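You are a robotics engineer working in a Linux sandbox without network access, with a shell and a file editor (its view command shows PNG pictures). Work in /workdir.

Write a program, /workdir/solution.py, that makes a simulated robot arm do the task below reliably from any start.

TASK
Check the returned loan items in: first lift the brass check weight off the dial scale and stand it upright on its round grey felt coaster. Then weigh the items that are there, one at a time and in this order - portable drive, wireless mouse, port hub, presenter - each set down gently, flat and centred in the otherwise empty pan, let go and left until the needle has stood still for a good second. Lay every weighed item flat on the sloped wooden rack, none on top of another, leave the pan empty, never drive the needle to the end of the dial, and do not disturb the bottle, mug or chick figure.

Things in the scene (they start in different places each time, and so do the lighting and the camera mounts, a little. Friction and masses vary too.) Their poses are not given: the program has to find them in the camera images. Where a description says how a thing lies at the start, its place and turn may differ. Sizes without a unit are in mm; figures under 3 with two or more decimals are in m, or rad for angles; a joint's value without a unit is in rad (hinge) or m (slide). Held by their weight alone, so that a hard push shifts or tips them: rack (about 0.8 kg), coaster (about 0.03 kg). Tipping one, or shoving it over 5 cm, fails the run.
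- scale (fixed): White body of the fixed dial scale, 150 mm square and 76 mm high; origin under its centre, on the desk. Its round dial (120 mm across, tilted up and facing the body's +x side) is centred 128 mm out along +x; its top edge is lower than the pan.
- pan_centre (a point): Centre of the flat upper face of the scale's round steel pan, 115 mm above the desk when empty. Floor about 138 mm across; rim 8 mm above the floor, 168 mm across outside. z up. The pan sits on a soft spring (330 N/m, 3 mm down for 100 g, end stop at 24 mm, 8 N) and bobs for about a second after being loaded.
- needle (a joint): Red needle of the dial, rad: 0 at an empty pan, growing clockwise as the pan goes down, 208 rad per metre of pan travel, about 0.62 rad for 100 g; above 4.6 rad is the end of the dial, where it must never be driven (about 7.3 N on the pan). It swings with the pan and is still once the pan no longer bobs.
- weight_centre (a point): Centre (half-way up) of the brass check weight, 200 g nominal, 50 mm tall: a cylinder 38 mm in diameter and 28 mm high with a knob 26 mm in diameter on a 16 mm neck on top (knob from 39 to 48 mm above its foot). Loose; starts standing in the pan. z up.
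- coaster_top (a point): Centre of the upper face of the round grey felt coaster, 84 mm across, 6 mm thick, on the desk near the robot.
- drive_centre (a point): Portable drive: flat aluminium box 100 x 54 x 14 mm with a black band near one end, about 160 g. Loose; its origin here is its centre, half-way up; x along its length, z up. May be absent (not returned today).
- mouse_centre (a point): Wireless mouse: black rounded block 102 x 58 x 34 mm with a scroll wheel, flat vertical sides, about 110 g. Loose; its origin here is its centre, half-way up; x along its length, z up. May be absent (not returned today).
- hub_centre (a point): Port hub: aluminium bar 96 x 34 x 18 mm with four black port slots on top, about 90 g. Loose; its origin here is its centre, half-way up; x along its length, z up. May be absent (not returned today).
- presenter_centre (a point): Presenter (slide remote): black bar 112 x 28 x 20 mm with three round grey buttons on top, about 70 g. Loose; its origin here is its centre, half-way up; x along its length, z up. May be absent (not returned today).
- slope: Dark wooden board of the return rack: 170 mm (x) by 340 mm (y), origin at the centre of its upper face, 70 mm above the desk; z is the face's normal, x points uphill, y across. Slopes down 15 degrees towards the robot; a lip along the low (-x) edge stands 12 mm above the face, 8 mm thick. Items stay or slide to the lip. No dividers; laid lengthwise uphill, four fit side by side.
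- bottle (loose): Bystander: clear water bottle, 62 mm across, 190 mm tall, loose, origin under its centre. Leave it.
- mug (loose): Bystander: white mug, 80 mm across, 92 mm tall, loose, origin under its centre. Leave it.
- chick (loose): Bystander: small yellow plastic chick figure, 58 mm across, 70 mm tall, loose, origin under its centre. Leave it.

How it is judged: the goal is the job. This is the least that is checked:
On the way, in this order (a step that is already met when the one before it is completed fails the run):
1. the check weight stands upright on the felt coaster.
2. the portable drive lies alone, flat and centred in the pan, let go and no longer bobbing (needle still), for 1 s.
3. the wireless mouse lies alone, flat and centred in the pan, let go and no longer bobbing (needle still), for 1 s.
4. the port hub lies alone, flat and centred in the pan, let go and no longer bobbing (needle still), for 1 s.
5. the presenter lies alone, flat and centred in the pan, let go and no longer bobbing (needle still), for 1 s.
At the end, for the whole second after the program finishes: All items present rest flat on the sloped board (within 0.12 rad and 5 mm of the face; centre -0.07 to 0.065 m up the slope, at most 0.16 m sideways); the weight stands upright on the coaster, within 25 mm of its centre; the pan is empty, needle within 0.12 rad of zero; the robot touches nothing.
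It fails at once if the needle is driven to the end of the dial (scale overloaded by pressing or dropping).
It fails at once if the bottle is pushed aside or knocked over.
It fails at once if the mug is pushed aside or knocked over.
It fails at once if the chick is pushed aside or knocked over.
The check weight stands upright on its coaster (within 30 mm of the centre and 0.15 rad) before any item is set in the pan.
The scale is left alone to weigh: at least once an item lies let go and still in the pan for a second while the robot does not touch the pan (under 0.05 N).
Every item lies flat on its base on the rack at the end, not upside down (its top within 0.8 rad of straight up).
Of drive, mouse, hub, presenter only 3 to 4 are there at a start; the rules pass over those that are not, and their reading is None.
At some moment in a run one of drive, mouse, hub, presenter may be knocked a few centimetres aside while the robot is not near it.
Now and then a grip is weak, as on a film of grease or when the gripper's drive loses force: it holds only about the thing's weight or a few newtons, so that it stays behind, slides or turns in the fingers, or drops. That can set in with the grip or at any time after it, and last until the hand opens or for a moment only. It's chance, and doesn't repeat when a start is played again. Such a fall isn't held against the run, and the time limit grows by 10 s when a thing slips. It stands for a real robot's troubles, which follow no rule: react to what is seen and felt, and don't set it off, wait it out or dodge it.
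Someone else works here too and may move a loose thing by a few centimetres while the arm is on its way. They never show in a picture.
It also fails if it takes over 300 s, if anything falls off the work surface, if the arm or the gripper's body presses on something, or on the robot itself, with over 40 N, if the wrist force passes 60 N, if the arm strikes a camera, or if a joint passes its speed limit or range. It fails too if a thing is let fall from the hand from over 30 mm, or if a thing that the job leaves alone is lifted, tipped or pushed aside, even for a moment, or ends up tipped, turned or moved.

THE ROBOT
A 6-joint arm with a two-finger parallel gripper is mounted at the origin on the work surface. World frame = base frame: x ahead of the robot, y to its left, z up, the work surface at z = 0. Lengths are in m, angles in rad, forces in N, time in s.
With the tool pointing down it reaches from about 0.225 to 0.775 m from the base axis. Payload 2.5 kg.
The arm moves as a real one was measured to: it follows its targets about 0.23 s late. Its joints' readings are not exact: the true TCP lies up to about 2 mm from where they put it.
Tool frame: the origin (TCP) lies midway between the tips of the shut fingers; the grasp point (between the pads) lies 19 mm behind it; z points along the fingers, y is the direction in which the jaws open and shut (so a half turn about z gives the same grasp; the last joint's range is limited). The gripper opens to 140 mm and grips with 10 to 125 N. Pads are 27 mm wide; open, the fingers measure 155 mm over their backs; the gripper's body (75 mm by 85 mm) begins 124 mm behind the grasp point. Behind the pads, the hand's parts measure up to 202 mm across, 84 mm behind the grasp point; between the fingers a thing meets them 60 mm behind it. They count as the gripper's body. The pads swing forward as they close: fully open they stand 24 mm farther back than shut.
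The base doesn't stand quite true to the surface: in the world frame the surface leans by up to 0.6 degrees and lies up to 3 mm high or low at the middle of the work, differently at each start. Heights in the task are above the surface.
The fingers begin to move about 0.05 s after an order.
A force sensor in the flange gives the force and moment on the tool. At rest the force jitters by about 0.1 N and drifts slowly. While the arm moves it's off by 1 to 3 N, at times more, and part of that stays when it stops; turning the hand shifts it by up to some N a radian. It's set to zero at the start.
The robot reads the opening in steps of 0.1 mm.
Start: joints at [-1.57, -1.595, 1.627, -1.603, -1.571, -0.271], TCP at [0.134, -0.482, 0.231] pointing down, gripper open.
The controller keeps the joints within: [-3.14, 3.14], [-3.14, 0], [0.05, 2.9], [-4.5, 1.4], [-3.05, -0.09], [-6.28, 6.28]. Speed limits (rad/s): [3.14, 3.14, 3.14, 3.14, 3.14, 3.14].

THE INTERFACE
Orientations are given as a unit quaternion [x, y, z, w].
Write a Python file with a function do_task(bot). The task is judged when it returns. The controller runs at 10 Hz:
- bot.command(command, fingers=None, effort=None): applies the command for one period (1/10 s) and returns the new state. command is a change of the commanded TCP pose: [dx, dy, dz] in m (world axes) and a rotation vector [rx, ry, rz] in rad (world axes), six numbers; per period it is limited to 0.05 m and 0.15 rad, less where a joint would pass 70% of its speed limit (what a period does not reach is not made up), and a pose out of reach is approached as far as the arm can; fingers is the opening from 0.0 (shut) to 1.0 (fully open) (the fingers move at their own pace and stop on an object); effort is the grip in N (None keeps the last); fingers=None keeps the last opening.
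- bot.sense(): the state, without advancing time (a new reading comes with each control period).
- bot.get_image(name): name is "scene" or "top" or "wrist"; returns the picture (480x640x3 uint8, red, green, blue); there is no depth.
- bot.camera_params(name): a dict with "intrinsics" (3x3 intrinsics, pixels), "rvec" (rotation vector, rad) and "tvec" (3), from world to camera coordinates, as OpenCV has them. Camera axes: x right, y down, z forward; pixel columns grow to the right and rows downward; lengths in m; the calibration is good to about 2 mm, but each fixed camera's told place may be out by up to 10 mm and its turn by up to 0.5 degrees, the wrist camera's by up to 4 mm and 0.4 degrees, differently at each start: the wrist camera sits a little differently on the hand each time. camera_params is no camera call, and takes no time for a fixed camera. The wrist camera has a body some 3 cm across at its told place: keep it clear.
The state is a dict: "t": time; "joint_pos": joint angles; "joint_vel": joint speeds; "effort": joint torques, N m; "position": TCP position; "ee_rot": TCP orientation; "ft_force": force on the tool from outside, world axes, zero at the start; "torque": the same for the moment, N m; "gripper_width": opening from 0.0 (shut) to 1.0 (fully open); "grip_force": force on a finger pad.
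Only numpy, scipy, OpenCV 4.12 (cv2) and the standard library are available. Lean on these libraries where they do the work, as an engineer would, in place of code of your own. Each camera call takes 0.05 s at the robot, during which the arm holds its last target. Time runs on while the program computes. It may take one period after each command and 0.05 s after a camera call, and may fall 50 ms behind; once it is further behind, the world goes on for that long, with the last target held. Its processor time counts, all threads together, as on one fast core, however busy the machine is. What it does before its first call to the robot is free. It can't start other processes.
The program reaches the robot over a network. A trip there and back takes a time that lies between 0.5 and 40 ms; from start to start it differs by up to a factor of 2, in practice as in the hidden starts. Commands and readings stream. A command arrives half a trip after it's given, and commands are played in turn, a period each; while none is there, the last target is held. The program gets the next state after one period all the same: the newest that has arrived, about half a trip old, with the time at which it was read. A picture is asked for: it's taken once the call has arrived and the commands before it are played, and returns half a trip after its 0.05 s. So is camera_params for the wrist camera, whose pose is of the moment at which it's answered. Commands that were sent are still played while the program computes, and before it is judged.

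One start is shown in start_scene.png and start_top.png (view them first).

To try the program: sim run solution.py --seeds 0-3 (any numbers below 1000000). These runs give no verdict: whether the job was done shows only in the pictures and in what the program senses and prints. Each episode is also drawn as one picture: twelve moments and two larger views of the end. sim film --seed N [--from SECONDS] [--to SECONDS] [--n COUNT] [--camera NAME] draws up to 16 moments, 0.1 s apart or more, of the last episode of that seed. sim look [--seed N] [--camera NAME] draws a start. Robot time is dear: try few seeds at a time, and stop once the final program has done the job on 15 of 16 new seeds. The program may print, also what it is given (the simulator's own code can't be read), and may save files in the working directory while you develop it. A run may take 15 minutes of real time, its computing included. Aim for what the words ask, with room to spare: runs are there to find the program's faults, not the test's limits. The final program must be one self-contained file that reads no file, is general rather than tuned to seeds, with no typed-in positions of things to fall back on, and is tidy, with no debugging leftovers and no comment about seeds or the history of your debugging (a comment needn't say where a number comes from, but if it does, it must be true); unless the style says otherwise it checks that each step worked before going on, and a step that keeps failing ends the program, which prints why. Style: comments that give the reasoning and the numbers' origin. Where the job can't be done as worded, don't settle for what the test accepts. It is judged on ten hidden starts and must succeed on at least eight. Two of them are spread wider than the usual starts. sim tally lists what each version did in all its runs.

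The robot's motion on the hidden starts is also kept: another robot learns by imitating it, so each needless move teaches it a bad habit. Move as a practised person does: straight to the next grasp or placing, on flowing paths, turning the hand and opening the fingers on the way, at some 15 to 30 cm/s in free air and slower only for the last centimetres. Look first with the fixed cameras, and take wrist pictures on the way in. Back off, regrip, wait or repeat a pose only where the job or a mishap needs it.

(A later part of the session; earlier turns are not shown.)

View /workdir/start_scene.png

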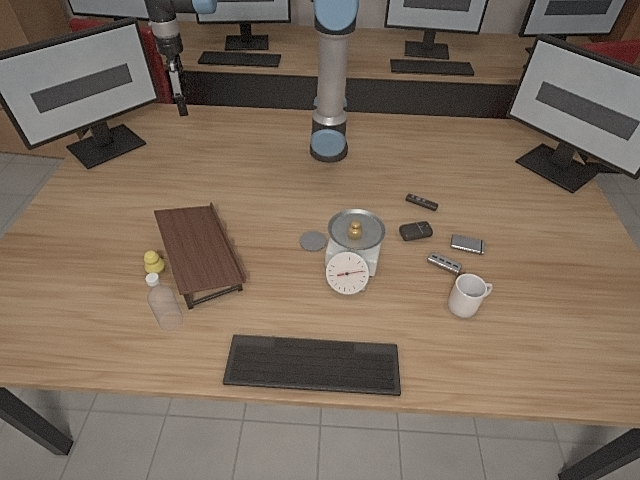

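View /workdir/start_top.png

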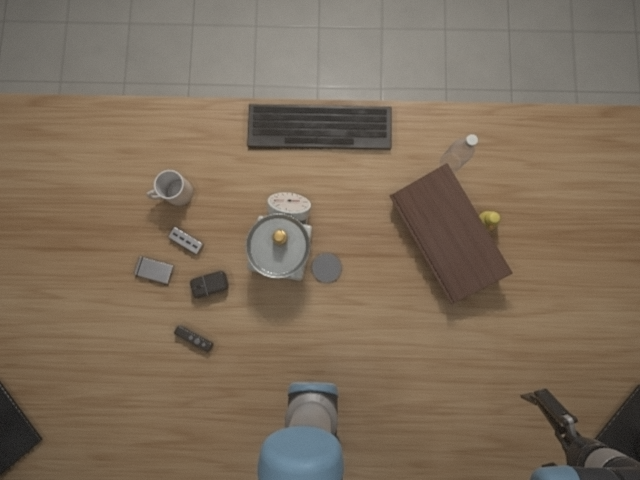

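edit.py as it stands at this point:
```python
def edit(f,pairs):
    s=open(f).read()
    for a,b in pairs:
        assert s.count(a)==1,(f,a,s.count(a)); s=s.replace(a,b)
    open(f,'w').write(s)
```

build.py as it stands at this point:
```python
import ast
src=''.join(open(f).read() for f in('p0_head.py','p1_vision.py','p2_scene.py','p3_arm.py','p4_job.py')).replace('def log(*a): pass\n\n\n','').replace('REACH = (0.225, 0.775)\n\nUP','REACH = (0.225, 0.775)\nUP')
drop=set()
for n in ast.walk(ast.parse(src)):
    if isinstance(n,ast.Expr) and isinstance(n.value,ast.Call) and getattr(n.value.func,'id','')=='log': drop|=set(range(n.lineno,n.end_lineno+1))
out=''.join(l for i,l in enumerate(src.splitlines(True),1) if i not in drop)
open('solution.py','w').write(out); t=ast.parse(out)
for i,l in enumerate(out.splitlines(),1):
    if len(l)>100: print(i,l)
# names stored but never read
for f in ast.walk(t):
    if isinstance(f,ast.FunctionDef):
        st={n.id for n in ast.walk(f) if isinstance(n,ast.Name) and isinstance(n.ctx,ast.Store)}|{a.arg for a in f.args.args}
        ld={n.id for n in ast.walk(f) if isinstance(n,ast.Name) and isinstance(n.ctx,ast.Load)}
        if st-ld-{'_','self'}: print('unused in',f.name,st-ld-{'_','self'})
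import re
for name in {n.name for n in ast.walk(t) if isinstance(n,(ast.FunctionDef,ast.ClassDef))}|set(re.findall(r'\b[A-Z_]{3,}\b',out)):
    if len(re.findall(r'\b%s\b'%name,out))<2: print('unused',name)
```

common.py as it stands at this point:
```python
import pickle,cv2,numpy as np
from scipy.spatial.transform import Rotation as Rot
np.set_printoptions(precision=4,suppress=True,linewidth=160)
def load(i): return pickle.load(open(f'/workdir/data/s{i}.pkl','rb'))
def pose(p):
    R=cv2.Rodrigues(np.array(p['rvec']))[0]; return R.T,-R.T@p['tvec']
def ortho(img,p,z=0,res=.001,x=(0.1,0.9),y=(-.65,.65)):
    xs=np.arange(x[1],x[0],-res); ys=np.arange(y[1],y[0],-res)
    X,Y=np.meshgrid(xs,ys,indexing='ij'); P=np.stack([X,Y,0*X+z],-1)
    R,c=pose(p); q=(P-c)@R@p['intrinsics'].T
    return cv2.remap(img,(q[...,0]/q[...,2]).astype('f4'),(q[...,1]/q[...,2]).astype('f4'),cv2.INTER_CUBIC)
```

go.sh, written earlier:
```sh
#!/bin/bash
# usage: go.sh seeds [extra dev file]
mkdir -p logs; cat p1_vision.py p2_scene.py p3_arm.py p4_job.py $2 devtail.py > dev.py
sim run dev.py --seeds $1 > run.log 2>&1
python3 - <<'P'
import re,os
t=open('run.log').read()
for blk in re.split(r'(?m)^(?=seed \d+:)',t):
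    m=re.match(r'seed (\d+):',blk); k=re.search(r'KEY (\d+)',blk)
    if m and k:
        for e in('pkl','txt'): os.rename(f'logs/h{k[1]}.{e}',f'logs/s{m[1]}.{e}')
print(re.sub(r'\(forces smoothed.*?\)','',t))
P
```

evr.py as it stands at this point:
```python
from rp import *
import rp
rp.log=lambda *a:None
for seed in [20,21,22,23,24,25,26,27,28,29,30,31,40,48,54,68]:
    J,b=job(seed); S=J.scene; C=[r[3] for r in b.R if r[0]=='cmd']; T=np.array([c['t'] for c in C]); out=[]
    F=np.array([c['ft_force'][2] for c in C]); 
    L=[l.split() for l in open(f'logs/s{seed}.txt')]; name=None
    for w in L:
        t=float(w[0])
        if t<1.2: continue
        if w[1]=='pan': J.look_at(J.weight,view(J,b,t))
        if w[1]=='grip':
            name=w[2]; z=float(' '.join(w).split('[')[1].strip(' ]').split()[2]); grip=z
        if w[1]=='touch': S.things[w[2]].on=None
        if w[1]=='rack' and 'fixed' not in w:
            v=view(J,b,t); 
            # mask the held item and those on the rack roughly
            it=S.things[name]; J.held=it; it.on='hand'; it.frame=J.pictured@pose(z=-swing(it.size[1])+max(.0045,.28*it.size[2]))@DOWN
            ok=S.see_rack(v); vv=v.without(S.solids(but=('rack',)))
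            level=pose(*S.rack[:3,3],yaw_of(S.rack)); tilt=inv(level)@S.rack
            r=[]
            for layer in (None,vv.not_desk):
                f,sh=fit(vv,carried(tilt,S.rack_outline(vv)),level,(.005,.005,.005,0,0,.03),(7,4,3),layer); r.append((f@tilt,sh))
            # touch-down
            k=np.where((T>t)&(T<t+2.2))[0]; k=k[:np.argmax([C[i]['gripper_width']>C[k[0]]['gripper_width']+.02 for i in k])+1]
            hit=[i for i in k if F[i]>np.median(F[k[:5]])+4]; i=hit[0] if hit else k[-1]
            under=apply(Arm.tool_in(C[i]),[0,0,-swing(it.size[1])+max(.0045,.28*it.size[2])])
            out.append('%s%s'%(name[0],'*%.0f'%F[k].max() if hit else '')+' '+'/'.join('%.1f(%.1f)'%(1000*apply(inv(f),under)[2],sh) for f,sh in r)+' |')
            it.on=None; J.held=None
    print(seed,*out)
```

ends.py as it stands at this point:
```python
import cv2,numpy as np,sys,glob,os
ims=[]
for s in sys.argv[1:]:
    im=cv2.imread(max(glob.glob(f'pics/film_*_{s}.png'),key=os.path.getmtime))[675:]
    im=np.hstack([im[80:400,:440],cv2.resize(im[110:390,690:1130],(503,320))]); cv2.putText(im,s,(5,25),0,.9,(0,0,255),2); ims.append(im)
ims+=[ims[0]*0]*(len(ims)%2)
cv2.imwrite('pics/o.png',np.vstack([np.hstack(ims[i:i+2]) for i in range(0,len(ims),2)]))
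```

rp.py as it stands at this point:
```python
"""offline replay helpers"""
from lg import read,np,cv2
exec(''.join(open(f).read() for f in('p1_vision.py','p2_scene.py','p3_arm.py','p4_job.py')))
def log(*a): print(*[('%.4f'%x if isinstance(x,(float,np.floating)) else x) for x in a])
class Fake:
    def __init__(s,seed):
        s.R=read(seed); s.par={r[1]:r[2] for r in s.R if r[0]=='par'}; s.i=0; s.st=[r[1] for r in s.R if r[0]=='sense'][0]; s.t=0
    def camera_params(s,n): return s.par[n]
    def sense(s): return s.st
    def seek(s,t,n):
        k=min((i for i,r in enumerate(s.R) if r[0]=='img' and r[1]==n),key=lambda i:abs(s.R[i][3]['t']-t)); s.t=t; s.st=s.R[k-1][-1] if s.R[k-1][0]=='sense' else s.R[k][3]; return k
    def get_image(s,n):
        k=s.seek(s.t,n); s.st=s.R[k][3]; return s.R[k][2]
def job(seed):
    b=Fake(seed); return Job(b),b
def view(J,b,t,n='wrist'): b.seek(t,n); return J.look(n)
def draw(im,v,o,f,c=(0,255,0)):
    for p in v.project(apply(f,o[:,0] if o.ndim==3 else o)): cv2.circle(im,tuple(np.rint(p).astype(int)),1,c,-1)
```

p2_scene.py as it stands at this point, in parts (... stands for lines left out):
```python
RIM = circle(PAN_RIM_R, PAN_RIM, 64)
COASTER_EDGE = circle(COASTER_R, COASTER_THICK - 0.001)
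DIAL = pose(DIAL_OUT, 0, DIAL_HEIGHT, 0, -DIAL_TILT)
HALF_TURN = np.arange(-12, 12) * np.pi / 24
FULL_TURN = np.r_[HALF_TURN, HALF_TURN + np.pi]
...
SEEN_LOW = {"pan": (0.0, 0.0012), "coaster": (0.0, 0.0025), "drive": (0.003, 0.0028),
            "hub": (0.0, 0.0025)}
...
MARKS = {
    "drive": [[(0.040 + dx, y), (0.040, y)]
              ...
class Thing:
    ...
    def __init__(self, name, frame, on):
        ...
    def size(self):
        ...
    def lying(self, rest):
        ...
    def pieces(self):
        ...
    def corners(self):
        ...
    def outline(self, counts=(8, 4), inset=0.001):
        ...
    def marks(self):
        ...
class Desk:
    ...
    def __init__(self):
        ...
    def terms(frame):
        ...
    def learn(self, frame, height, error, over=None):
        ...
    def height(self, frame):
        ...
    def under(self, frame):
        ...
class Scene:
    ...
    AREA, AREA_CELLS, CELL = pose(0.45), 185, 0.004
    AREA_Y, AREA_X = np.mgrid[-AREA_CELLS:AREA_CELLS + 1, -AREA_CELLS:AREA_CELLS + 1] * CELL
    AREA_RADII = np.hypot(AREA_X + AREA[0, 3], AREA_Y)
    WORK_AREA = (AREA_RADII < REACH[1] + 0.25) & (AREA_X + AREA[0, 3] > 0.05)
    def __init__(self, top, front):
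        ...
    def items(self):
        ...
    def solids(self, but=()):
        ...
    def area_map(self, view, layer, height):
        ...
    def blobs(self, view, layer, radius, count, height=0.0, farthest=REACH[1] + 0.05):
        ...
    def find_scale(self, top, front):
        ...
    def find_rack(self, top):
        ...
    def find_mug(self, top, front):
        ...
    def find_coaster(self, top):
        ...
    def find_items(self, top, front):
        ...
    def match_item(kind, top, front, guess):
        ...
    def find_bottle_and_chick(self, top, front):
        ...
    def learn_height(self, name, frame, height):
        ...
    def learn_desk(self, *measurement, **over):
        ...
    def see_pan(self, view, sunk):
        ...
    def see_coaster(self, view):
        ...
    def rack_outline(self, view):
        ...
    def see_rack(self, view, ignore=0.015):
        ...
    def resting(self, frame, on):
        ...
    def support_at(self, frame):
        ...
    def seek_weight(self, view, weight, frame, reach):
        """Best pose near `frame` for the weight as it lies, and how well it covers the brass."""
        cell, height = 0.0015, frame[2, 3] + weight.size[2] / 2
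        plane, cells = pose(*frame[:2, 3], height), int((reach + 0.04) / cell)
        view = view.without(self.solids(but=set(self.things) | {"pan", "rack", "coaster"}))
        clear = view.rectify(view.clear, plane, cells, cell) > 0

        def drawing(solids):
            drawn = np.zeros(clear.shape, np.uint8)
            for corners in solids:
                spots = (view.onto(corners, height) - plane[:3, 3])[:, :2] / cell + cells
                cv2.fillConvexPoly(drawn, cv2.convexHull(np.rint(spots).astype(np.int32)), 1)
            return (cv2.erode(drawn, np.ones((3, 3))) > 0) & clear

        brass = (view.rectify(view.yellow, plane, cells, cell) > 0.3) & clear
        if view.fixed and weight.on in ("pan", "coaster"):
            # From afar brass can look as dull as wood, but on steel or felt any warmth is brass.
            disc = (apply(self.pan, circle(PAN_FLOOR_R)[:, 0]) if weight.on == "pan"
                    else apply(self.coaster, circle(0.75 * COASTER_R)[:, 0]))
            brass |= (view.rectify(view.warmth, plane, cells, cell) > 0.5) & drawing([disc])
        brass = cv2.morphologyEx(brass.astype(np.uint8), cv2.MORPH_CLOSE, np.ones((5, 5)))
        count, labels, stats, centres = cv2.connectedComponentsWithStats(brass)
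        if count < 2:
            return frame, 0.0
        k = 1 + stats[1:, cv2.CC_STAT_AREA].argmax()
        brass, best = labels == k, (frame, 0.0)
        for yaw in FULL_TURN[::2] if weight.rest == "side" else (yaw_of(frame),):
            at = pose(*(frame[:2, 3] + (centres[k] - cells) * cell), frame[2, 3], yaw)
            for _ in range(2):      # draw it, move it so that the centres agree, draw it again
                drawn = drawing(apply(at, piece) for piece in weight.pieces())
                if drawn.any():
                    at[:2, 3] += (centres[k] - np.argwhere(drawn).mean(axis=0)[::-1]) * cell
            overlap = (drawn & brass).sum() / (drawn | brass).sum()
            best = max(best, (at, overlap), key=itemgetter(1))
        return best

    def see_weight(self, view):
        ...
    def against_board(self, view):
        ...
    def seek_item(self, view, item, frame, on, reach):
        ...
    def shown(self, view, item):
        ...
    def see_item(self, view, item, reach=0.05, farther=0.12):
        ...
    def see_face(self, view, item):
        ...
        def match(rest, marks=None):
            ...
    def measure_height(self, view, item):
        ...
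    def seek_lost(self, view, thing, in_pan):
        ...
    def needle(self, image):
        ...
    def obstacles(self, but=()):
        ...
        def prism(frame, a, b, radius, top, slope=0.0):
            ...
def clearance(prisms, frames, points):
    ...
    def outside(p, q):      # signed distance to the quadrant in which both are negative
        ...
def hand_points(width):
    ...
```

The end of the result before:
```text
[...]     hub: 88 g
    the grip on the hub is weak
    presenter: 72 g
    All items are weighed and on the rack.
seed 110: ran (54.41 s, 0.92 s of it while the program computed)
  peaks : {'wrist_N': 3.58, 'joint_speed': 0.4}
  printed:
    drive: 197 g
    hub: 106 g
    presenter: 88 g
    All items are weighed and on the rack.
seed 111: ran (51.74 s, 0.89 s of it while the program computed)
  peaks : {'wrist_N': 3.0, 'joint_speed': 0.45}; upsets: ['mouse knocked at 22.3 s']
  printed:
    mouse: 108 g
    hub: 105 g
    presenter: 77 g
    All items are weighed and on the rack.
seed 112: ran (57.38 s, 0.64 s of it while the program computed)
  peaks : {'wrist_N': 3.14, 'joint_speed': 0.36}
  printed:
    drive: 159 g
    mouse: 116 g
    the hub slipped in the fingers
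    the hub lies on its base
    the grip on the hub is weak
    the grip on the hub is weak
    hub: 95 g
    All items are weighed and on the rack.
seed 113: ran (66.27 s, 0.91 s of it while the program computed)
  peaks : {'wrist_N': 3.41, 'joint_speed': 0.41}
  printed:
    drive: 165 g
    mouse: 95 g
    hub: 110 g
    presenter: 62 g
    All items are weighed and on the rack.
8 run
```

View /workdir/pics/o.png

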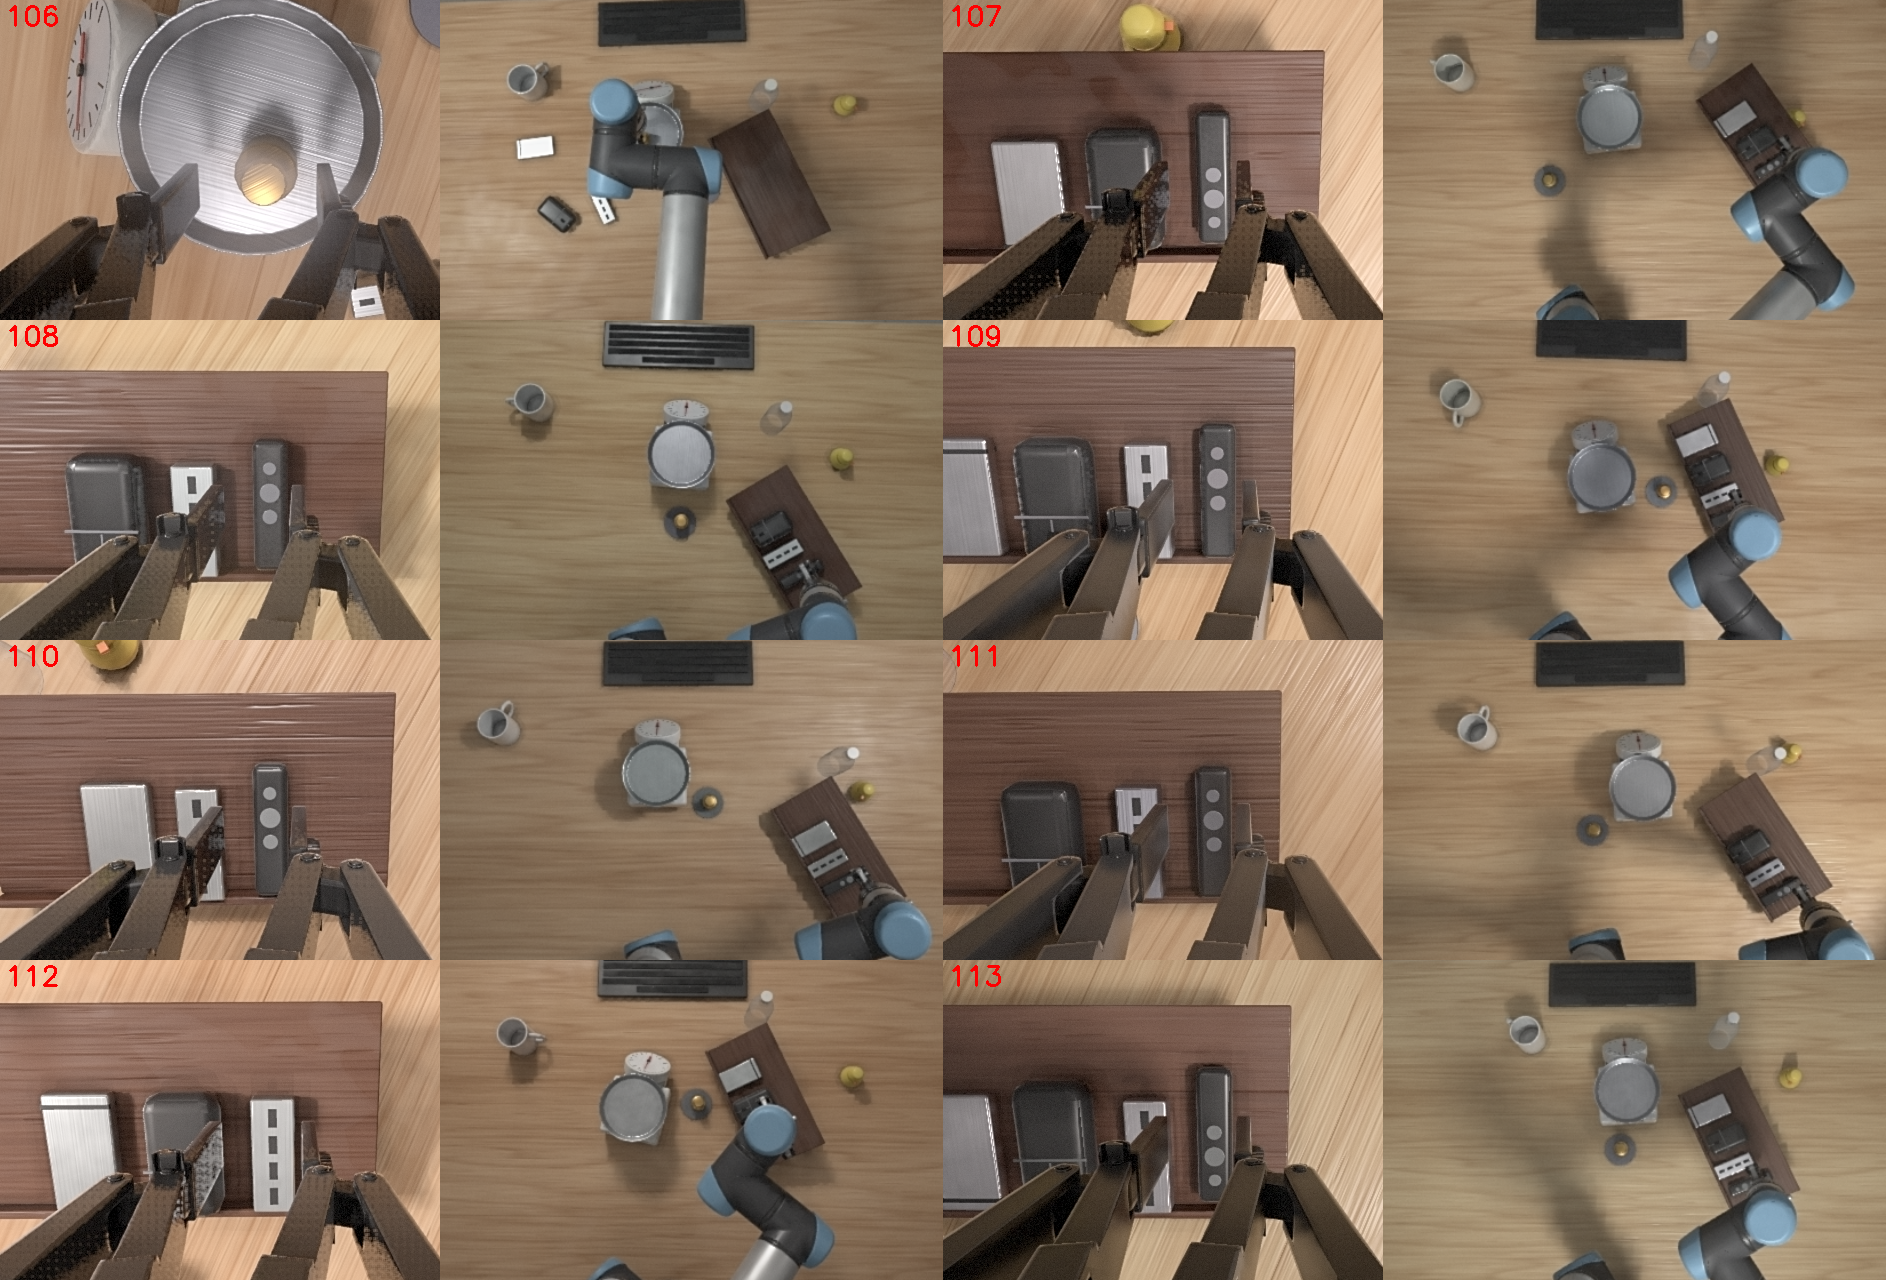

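```bash
cd /workdir && echo "TRIES=0" > short.py && ./go.sh 106 short.py | head -6; grep weight logs/s106.txt; cat > evw.py <<'E'
from rp import *
import rp
ims=[]
for seed in (106,100,24,21,54,41,26,29):
    L=[]; rp.log=lambda *a:L.append(a); J,b=job(seed); S=J.scene
    ts=[float(l.split()[0]) for l in open(f'logs/s{seed}.txt') if l.split()[1]=='weight' and 'fixed' not in l][:3]
    for k,t in enumerate(ts):
        v=view(J,b,t-.05)
        if k==2:
            w=J.weight; C=[r[3] for r in b.R if r[0]=='cmd' and t-1.5<r[3]['t']<t]; w.frame=S.resting(Arm.tool_in(min(C,key=lambda c:c['position'][2])),'coaster'); w.on='coaster'; S.see_coaster(v); S.see_weight(v)
        else:
            try: J.look_at(J.weight,v)
            except Mishap: pass
        print(seed,t,[l[2:] for l in L if l[0]=='weight'][-1])
        if k:
            p=tuple(map(float,v.project(J.weight.frame[:3,3]))); cut=lambda a:cv2.getRectSubPix(a,(200,200),p); g=lambda a:np.dstack([np.uint8(np.clip(cut(np.float32(a))*200,0,255))]*3)
            im=v.image.copy(); draw(im,v,J.weight.corners(),J.weight.frame)
            ims.append(np.vstack([cut(im),g(v.yellow),g(v.warmth)]))
ims+=[ims[0]*0]*(-len(ims)%8); cv2.imwrite('pics/o.png',np.vstack([np.hstack(ims[i:i+8]) for i in range(0,len(ims),8)])[...,::-1])
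E
python3 evw.py
```

View /workdir/pics/o.png

```text
seed 106: ran (5.45 s, 0.63 s of it while the program computed)
  peaks : {'wrist_N': 1.14, 'joint_speed': 0.22}
  printed:
    KEY 17540400
    the weight is not where it was
    Stopped: it keeps going wrong: the weight is not where it was.
  0.28 weight fixed [(np.float64(0.9), 'base')] [-0.0153  0.0232]
  3.79 weight  [(np.float64(0.2), 'base')] [0.002  0.0081]
  4.15 weight  [(np.float64(0.09), 'base')] [-0.0019  0.0091]
  4.15 PRINT the weight is not where it was
  4.15 PRINT Stopped: it keeps going wrong: the weight is not where it was.
106 3.79 ([(np.float64(0.2), 'base')], array([0.002 , 0.0081]))
106 4.15 ([(np.float64(0.09), 'base')], array([-0.0019,  0.0091]))
100 3.78 ([(np.float64(0.76), 'base')], array([0.002 , 0.0006]))
100 4.15 ([(np.float64(0.85), 'base')], array([-0.    , -0.0023]))
100 9.38 ([(np.float64(0.92), 'base')], array([0.0007, 0.0004]))
24 4.42 ([(np.float64(0.83), 'base')], array([-0.0013, -0.0036]))
24 4.98 ([(np.float64(0.87), 'base')], array([-0.0009, -0.0009]))
24 10.84 ([(np.float64(0.92), 'base')], array([0.0004, 0.0004]))
21 3.2 ([(np.float64(0.89), 'base')], array([-0.0035, -0.0007]))
21 3.56 ([(np.float64(0.91), 'base')], array([-0.0009, -0.0006]))
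21 8.22 ([(np.float64(0.91), 'base')], array([0.001 , 0.0008]))
54 3.19 ([(np.float64(0.83), 'base')], array([0.0033, 0.0024]))
54 3.55 ([(np.float64(0.87), 'base')], array([-0.0006, -0.0001]))
54 8.88 ([(np.float64(0.7), 'base')], array([0.0013, 0.0042]))
41 4.22 ([(np.float64(0.81), 'base')], array([-0.0053,  0.0026]))
41 4.65 ([(np.float64(0.85), 'base')], array([-0.001 , -0.0012]))
41 9.8 ([(np.float64(0.88), 'base')], array([0.0002, 0.0001]))
26 3.42 ([(np.float64(0.8), 'base')], array([0.0043, 0.003 ]))
26 3.88 ([(np.float64(0.88), 'base')], array([-0.0001, -0.0014]))
26 8.85 ([(np.float64(0.92), 'base')], array([0.0002, 0.0033]))
29 3.32 ([(np.float64(0.83), 'base')], array([-0.0024, -0.0022]))
29 3.67 ([(np.float64(0.88), 'base')], array([-0.0009, -0.0005]))
29 8.51 ([(np.float64(0.93), 'base')], array([0.0017, 0.0016]))
```

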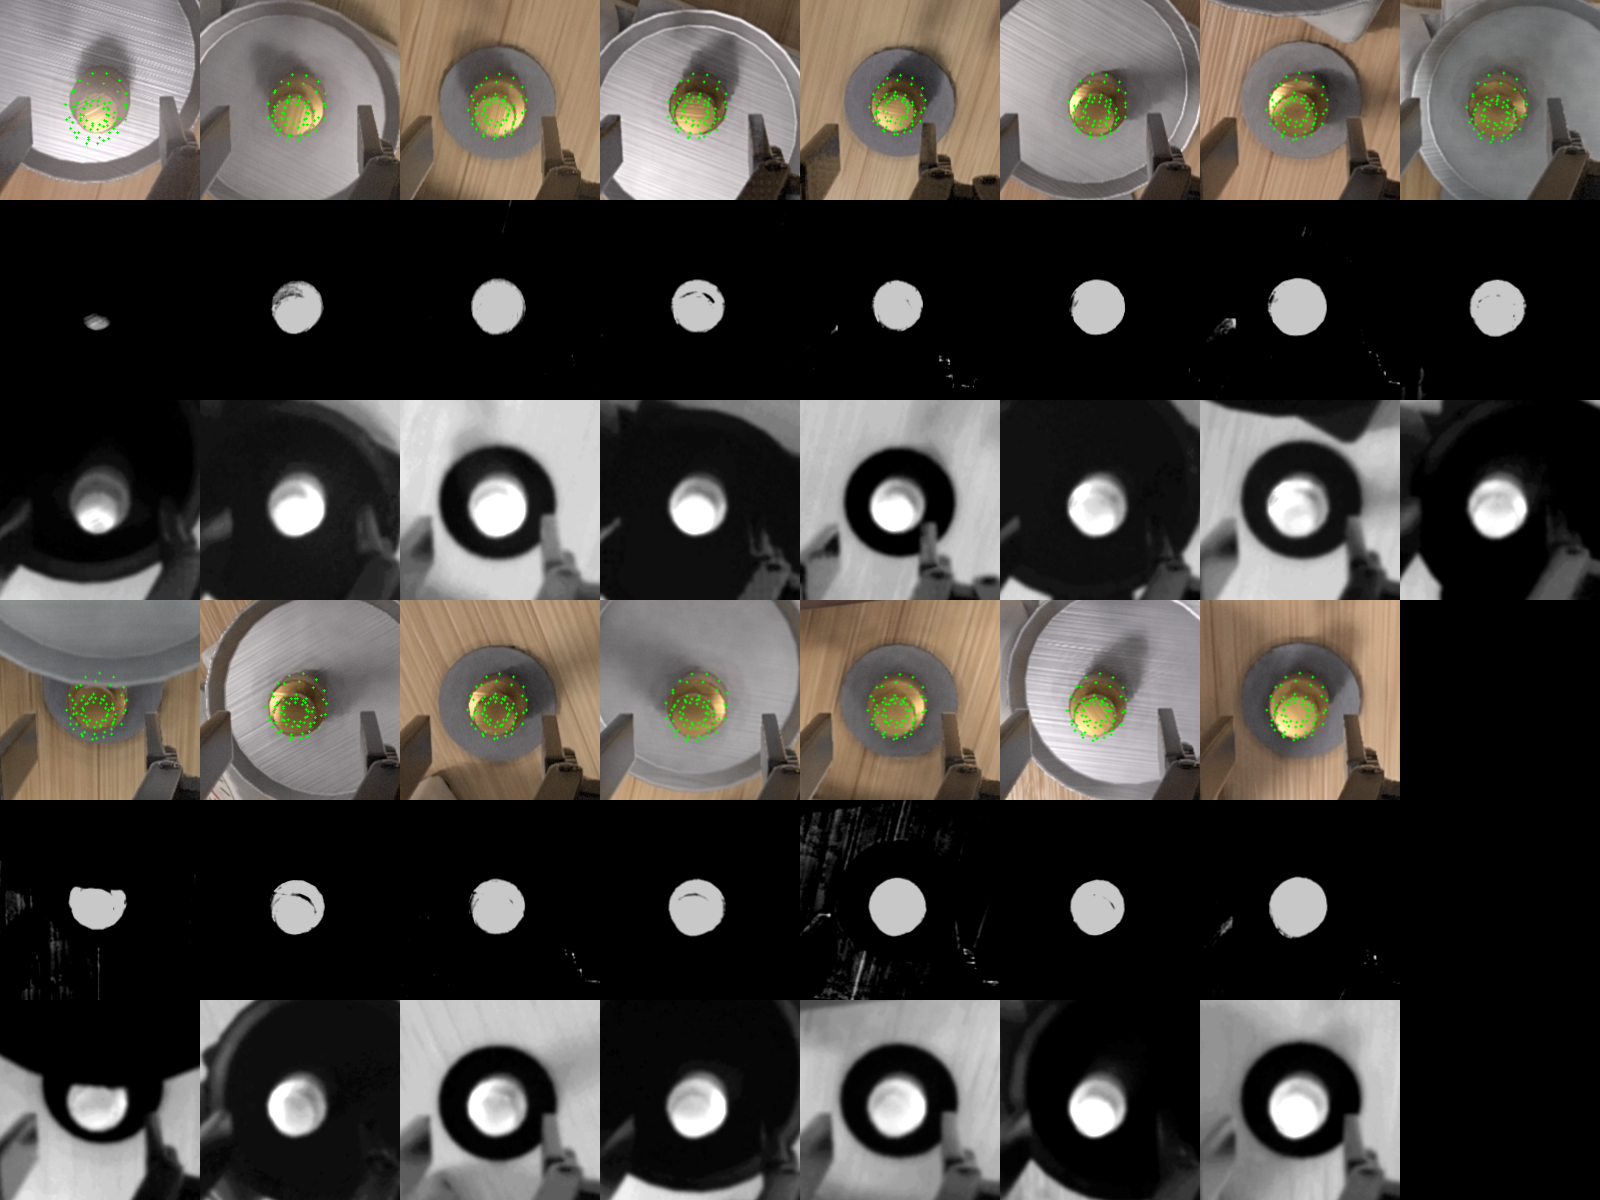

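```bash
cd /workdir && python3 - <<'E'
from edit import edit
edit('p2_scene.py',[('''        if view.fixed and weight.on in ("pan", "coaster"):
            # From afar brass can look as dull as wood, but on steel or felt any warmth is brass.
            disc = (apply(self.pan, circle(PAN_FLOOR_R)[:, 0]) if weight.on == "pan"
                    else apply(self.coaster, circle(0.75 * COASTER_R)[:, 0]))
            brass |= (view.rectify(view.warmth, plane, cells, cell) > 0.5) & drawing([disc])
''','''        # Distance or glare can make brass as dull as wood, but on steel or felt any warmth is brass.
        ground = drawing([apply(self.pan, circle(PAN_FLOOR_R)[:, 0]),
                          apply(self.coaster, circle(0.7 * COASTER_R)[:, 0])]
                         if self.coaster is not None else [apply(self.pan, circle(PAN_FLOOR_R)[:, 0])])
XX''')])
s=open('p2_scene.py').read()
a=s.index('        # Distance or glare can'); b=s.index('XX')+2
s=s[:a]+'''        # Distance or glare can dull brass to the look of wood, but on steel or felt, what is warm
        # is brass.
        support = self.support_at(frame) if weight.on is None else weight.on
        if support in ("pan", "coaster"):
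            centre, radius = (self.pan, PAN_FLOOR_R) if support == "pan" else (self.coaster, 0.03)
            ground = drawing([apply(centre, circle(radius)[:, 0])])
            warmth = view.rectify(view.warmth, plane, cells, cell)
            if ground.any():
                least = np.percentile(warmth[ground], 15) + (0.45 if view.fixed else 0.25)
                brass |= ground & (warmth > least)
'''+s[b:]
open('p2_scene.py','w').write(s)
E
python3 evw.py; python3 dry.py | awk '{print $2}' | sort | head -3;  python3 dry.py | grep -c FAIL; ./go.sh 106 | head -12; grep -vE "needle|route|aim" logs/s106.txt | cut -c1-110 | awk '/weight|pan |hold|rack  /'
```

```text
106 3.79 ([(np.float64(0.9), 'base')], array([ 0.    , -0.0023]))
106 4.15 ([(np.float64(0.94), 'base')], array([-0.0009, -0.0019]))
100 3.78 ([(np.float64(0.88), 'base')], array([-0.0004, -0.0028]))
100 4.15 ([(np.float64(0.82), 'base')], array([ 0.0025, -0.0003]))
100 9.38 ([(np.float64(0.81), 'base')], array([0.0001, 0.    ]))
24 4.42 ([(np.float64(0.9), 'base')], array([-0.0026, -0.0045]))
24 4.98 ([(np.float64(0.9), 'base')], array([0., 0.]))
24 10.84 ([(np.float64(0.87), 'base')], array([0.0007, 0.0009]))
21 3.2 ([(np.float64(0.82), 'base')], array([-0.0033, -0.0018]))
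21 3.56 ([(np.float64(0.86), 'base')], array([-0.0003, -0.0002]))
21 8.22 ([(np.float64(0.89), 'base')], array([ 0.0008, -0.0003]))
54 3.19 ([(np.float64(0.83), 'base')], array([0.002 , 0.0003]))
54 3.55 ([(np.float64(0.84), 'base')], array([0.0004, 0.0001]))
54 8.88 ([(np.float64(0.72), 'base')], array([0.0006, 0.0029]))
41 4.22 ([(np.float64(0.84), 'base')], array([-0.0066,  0.0008]))
41 4.65 ([(np.float64(0.86), 'base')], array([-0.0004, -0.0002]))
41 9.8 ([(np.float64(0.86), 'base')], array([ 0.0002, -0.0005]))
26 3.42 ([(np.float64(0.9), 'base')], array([ 0.0014, -0.0001]))
26 3.88 ([(np.float64(0.86), 'base')], array([0.0023, 0.0005]))
26 8.85 ([(np.float64(0.84), 'base')], array([0.0001, 0.0026]))
29 3.32 ([(np.float64(0.81), 'base')], array([-0.0026, -0.0028]))
29 3.67 ([(np.float64(0.84), 'base')], array([-0.0007, -0.0007]))
29 8.51 ([(np.float64(0.82), 'base')], array([0.0009, 0.0008]))
w0.72
w0.72
w0.73
0
seed 106: ran (54.83 s, 0.5 s of it while the program computed)
  peaks : {'wrist_N': 3.33, 'joint_speed': 0.49}; upsets: ['drive knocked at 48.1 s']
  printed:
    KEY 17540400
    the grip on the drive is weak
    the drive has moved in the fingers
    drive: 156 g
    mouse: 111 g
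    the mouse slipped in the fingers
    hub: 100 g
    All items are weighed and on the rack.
seed 106 drawn, picture: /workdir/pics/film_114_106.png
  0.29 weight fixed [(np.float64(0.82), 'base')] [-0.0152  0.0226]
  3.66 pan [0.565  0.0599 0.1106] 0.6913 0.6961
  3.66 height pan 0.0010 0.0000
  3.66 weight  [(np.float64(0.9), 'base')] [-0.0004 -0.0023]
  3.92 pan [0.5636 0.0588 0.1109] 0.7430 0.7444
  3.92 height pan 0.0013 0.0009
  3.92 weight  [(np.float64(0.93), 'base')] [-0.0003 -0.0017]
  5.22 grip weight 0.0371 12.2567 [0.5476 0.0774 0.1188]
  8.94 weight  [(np.float64(0.82), 'base')] [0.0007 0.0014]
 14.82 hold drive [(0.69, 0, np.float64(-0.006))]
 17.19 see drive pan  [ 0.0004 -0.0002] 0.0015 0.8626 0.9167
 20.92 hold drive [(0.7, 0, np.float64(-0.0))]
 20.92 rack  [ 0.003  -0.0024] 0.0116 0.5694 0.7186
 22.84 see drive rack  [-0.0058  0.0006] -0.0463 0.5876 0.9167
 28.03 hold mouse [(0.68, 0, np.float64(-0.002))]
 30.33 see mouse pan  [-0.0015 -0.0008] 0.0048 0.7717 1.0000
 33.87 lost mouse  pan pan base [0.5619 0.0568 0.1128] 0.9158
 33.87 lost mouse  pan pan side [0.5664 0.042  0.1128] 0.7044
 33.87 found mouse pan base [0.5619 0.0568 0.1123] 0.9558
 34.03 see mouse pan  [ 0.0002 -0.0001] 0.0001 0.9089 1.0000
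 37.30 see drive rack  [-0.0035 -0.0005] 0.0349 0.7557 0.8333
 37.67 hold mouse [(0.51, 0, np.float64(0.0)), (0.27, -0.25, np.float64(0.006)), (0.2, 0.25, np.float64(-0.006
 37.67 rack  [-0.0002  0.0033] 0.0003 0.6150 0.7059
 39.69 see mouse rack  [-0.0017  0.0006] 0.0025 0.5866 1.0000
 44.28 hold hub [(0.78, 0, np.float64(0.0))]
 46.60 see hub pan  [-0.0005  0.0001] 0.0011 0.9623 1.0000
 50.38 see mouse rack  [ 0.0012 -0.0003] 0.0296 0.8448 1.0000
 50.73 hold hub [(0.72, 0, np.float64(0.0))]
 50.73 rack  [-0.0005 -0.0005] -0.0029 0.5821 0.8922
 50.73 see mouse rack  [-0.0011  0.0005] -0.0230 0.3941 0.4583
 53.46 see hub rack  [-0.0116  0.0029] 0.0079 0.7703 1.0000
 53.46 weight fixed [(np.float64(0.86), 'base')] [0.0006 0.0039]
```

```bash
cd /workdir && python3 build.py; md5sum solution.py; sim run solution.py --seeds 114-121 2>&1 | sed 's/(forces smoothed[^)]*)//' | grep -v drawn | tee final3.log; python3 ends.py $(seq 114 121)
```

View /workdir/pics/o.png

```text
unused TCP
unused CC_STAT_AREA
unused MORPH_ELLIPSE
unused do_task
a35728a20f32441fbc2e59b8079c13e8  solution.py
seed 114: ran (66.18 s, 0.84 s of it while the program computed)
  peaks : {'wrist_N': 22.79, 'joint_speed': 0.41}; upsets: ['drive knocked at 22.2 s']
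  printed:
    drive: 162 g
    mouse: 107 g
    hub: 87 g
    presenter: 64 g
    All items are weighed and on the rack.
seed 115: ran (75.05 s, 1.75 s of it while the program computed)
  peaks : {'wrist_N': 8.87, 'joint_speed': 0.5}; upsets: ['drive knocked at 36.5 s']
  printed:
    drive: 176 g
    mouse: 130 g
    the hub slipped in the fingers
    the fingers closed to 76 mm on the hub
    hub: 107 g
    presenter: 89 g
    All items are weighed and on the rack.
seed 116: ran (66.92 s, 0.68 s of it while the program computed)
  peaks : {'wrist_N': 3.0, 'joint_speed': 0.43}; upsets: ['hub knocked at 50.9 s']
  printed:
    drive: 170 g
    mouse: 102 g
    hub: 106 g
    presenter: 69 g
    All items are weighed and on the rack.
seed 117: ran (52.05 s, 0.96 s of it while the program computed)
  peaks : {'wrist_N': 3.16, 'joint_speed': 0.31}; upsets: ['coaster was moved 29 mm at 2.8 s']
  printed:
    drive: 149 g
    the grip on the drive is weak
    mouse: 111 g
    presenter: 89 g
    All items are weighed and on the rack.
seed 118: ran (33.24 s, 1.0 s of it while the program computed)
  peaks : {'wrist_N': 2.97, 'joint_speed': 0.35}; upsets: ['coaster was moved 15 mm at 4.4 s', 'mouse knocked at 25.1 s']
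  printed:
    the drive slipped in the fingers
    drive: 154 g
    there is no room for the fingers round the mouse
    there is no room for the fingers round the mouse
    there is no room for the fingers round the mouse
    there is no room for the fingers round the mouse
    there is no room for the fingers round the mouse
    there is no room for the fingers round the mouse
    there is no room for the fingers round the mouse
    Stopped: it keeps going wrong: there is no room for the fingers round the mouse.
seed 119: ran (68.49 s, 1.12 s of it while the program computed)
  peaks : {'wrist_N': 3.89, 'joint_speed': 0.22}; upsets: ['coaster was moved 27 mm at 6.4 s', 'hub knocked at 52.8 s']
  printed:
    drive: 141 g
    mouse: 133 g
    hub: 80 g
    presenter: 60 g
    All items are weighed and on the rack.
seed 120: ran (56.03 s, 0.65 s of it while the program computed)
  peaks : {'wrist_N': 3.78, 'joint_speed': 0.42}
  printed:
    drive: 138 g
    the drive has moved in the fingers
    hub: 103 g
    the grip on the presenter is weak
    presenter: 60 g
    All items are weighed and on the rack.
seed 121: ran (52.6 s, 0.45 s of it while the program computed)
  peaks : {'wrist_N': 9.75, 'joint_speed': 0.44}; upsets: ['coaster was moved 15 mm at 4.0 s']
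  printed:
    drive: 170 g
    mouse: 107 g
    hub: 86 g
    All items are weighed and on the rack.
8 run
```

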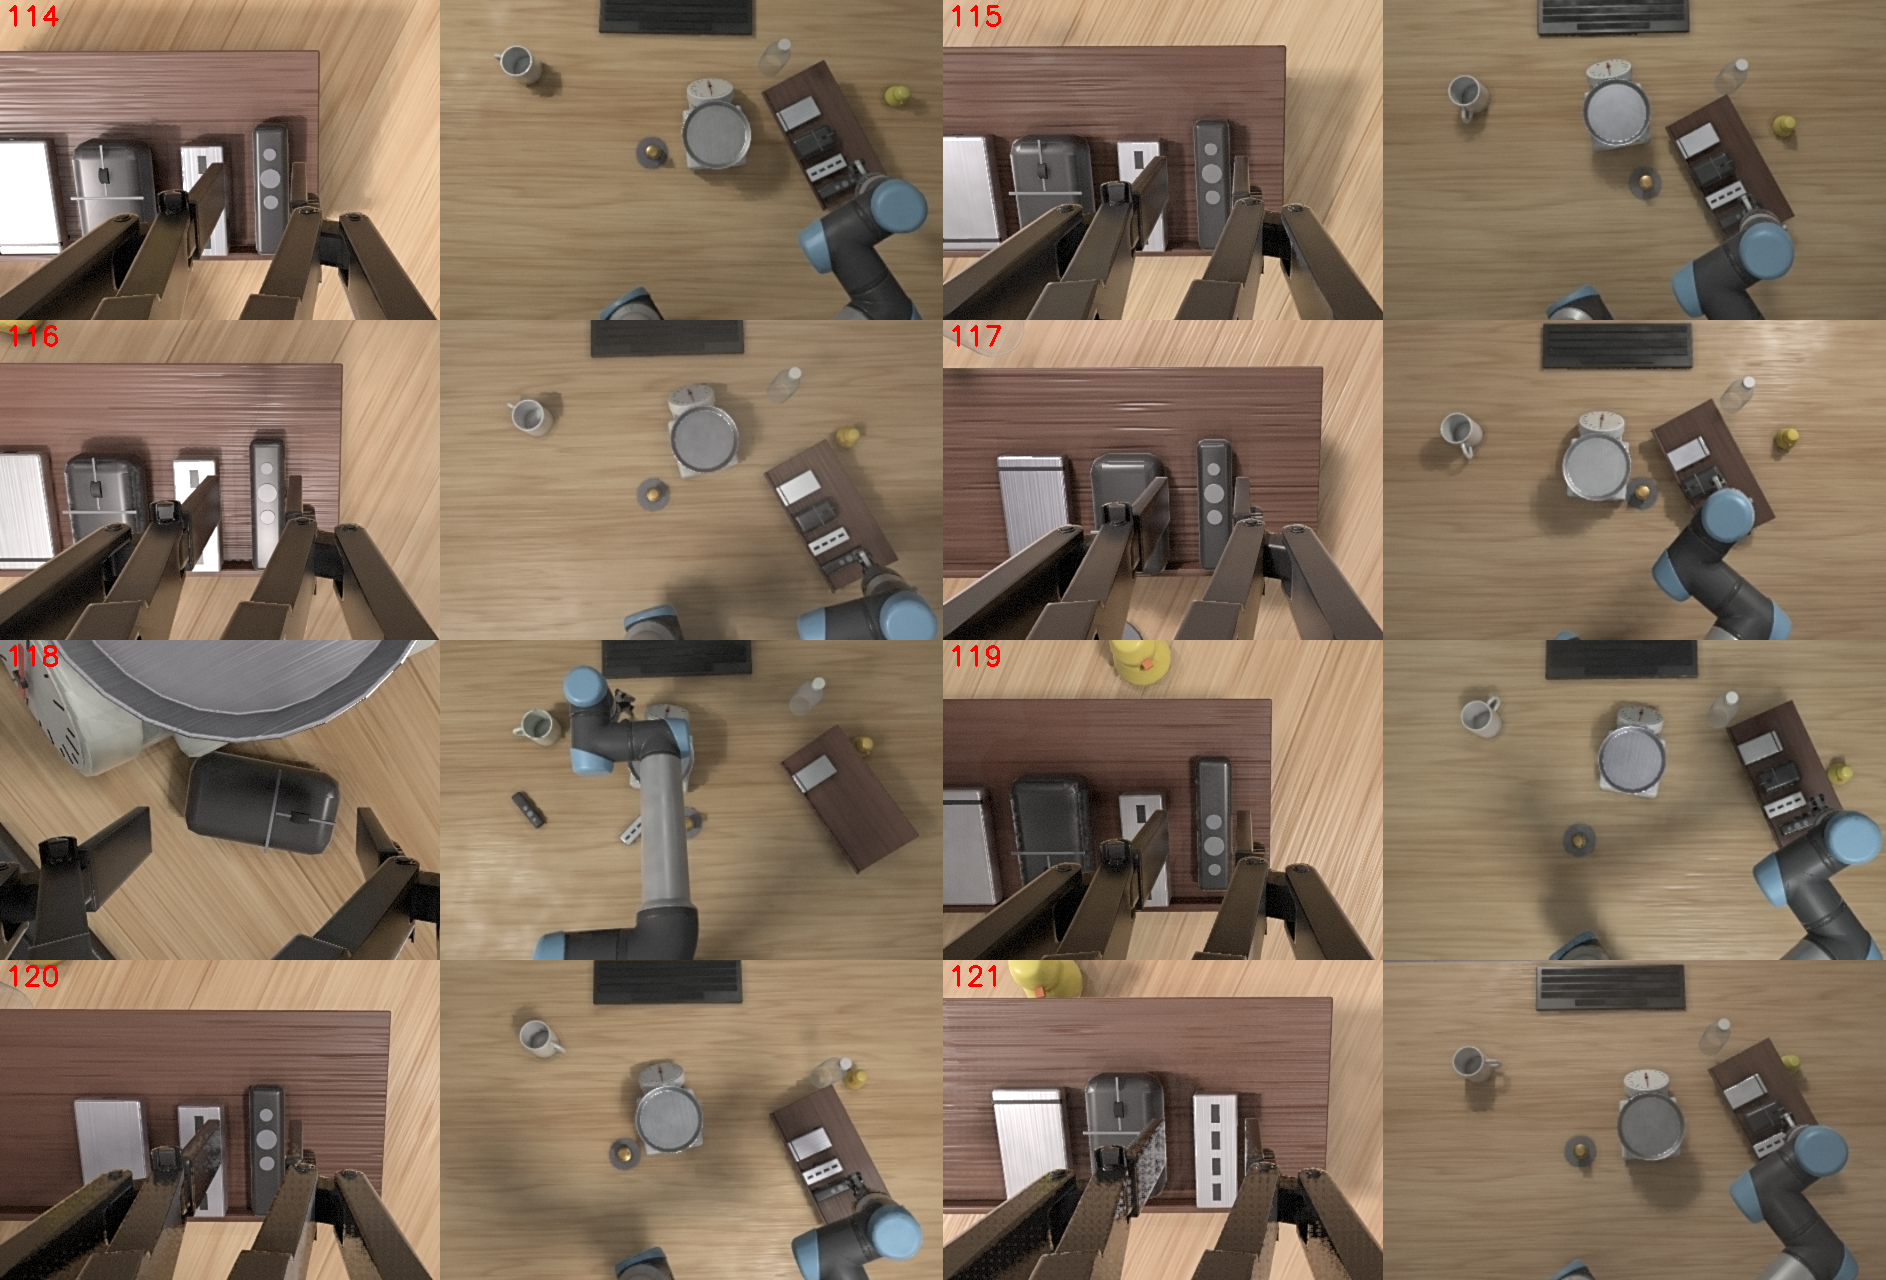

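```bash
cd /workdir && cat > knock.py <<'E'
from rp import *
import rp,pickle,os
from common import load
rp.log=lambda *a:None
class B:
    def __init__(s,d): s.d=d
    def sense(s): return s.d['s']
    def camera_params(s,n): return s.d[n+'_p']
    def get_image(s,n): return s.d[n]
if not os.path.exists('data/scenes.pkl'): pickle.dump([Job(B(load(i))).scene for i in [*range(20),*range(40,72)]],open('data/scenes.pkl','wb'))
rng=np.random.default_rng(0); R=[]; bad=[]
for k,S0 in enumerate(pickle.load(open('data/scenes.pkl','rb'))):
  for rep in range(24):
    S=copy.deepcopy(S0); J=Job.__new__(Job); J.scene=S; w=S.things['weight']; w.on='coaster'; w.frame=S.resting(S.coaster,'coaster')
    n=rng.integers(len(S.items)); it=S.items[n]
    for o in S.items[:n]: o.on=None
    P=S.obstacles(but=(it.name,'pan','mug',*['handle %d'%i for i in range(24)])); P=np.vstack([P,[*S.bystanders['mug'][0][:2,3],0,0,0,.06,.1,0],[*(S.scale@pose(.1))[:2,3],yaw_of(S.scale),.02,.03,.02,.1,0]]).astype('f4')
    pts=rectangle(*it.size[:2],.003)[:,0]; a=rng.uniform(0,6.28); d=rng.uniform(.03,.08); t=rng.normal()*.2; f0=it.frame
    for u in np.linspace(0,1,40):
        f=pose(u*d*np.cos(a),u*d*np.sin(a))@f0@pose(yaw=u*t)
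        if clearance(P,f,pts)[0]<0: break
        it.frame=f
    g=J.plan_item_grasp(it,None); under=clearance(S.obstacles(but=(*S.things,'coaster','mug',*['handle %d'%i for i in range(24)])),it.frame,pts)[0]
    R.append((g.room,g.choice[0],abs(g.choice[1]),under))
    if g.room<.001:
        names=['pan','body','dial','mug']+[o.name for o in S.things.values()]
        allp=S.obstacles(but=(it.name,'coaster')); j=np.argmin([clearance(allp[i:i+1],g.tool,hand_points(g.opening))[0] for i in range(len(allp))])
        bad.append((k,it.name,round(g.room*1e3),g.choice,allp[j,3:7].round(3).tolist()))
R=np.array(R); print(len(R),'room<-1mm',(R[:,0]<-.001).mean().round(4),'<1mm',(R[:,0]<.001).mean().round(4),'<3',(R[:,0]<.003).mean().round(4),'by ends',R[:,1].mean().round(3),'slide>24',(R[:,2]>.025).mean().round(3),'under',(R[:,3]<.002).mean().round(3))
for b in bad[:30]: print(b)
E
python3 knock.py; sim film --seed 115 --from 36 --to 48 --n 16 --camera wrist
```

```text
1248 room<-1mm 0.0032 <1mm 0.004 <3 0.0048 by ends 0.042 slide>24 0.0 under 0.019
(20, 'mouse', -4, (0, np.float64(-0.024), 0.005), [0.0, 0.0, 0.08399999886751175, 0.12300000339746475])
(28, 'hub', 1, (1, 0.0, 0.012), [0.0, 0.0, 0.023000000044703484, 0.08399999886751175])
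(28, 'hub', -7, (0, np.float64(-0.016), 0.005), [0.0, 0.0, 0.08399999886751175, 0.12300000339746475])
(40, 'hub', -6, (1, 0.0, 0.012), [0.0, 0.0, 0.023000000044703484, 0.08399999886751175])
(40, 'hub', -5, (1, 0.0, 0.012), [0.0, 0.0, 0.023000000044703484, 0.08399999886751175])
picture: /workdir/pics/part_4_115.png
```

View /workdir/pics/part_4_115.png

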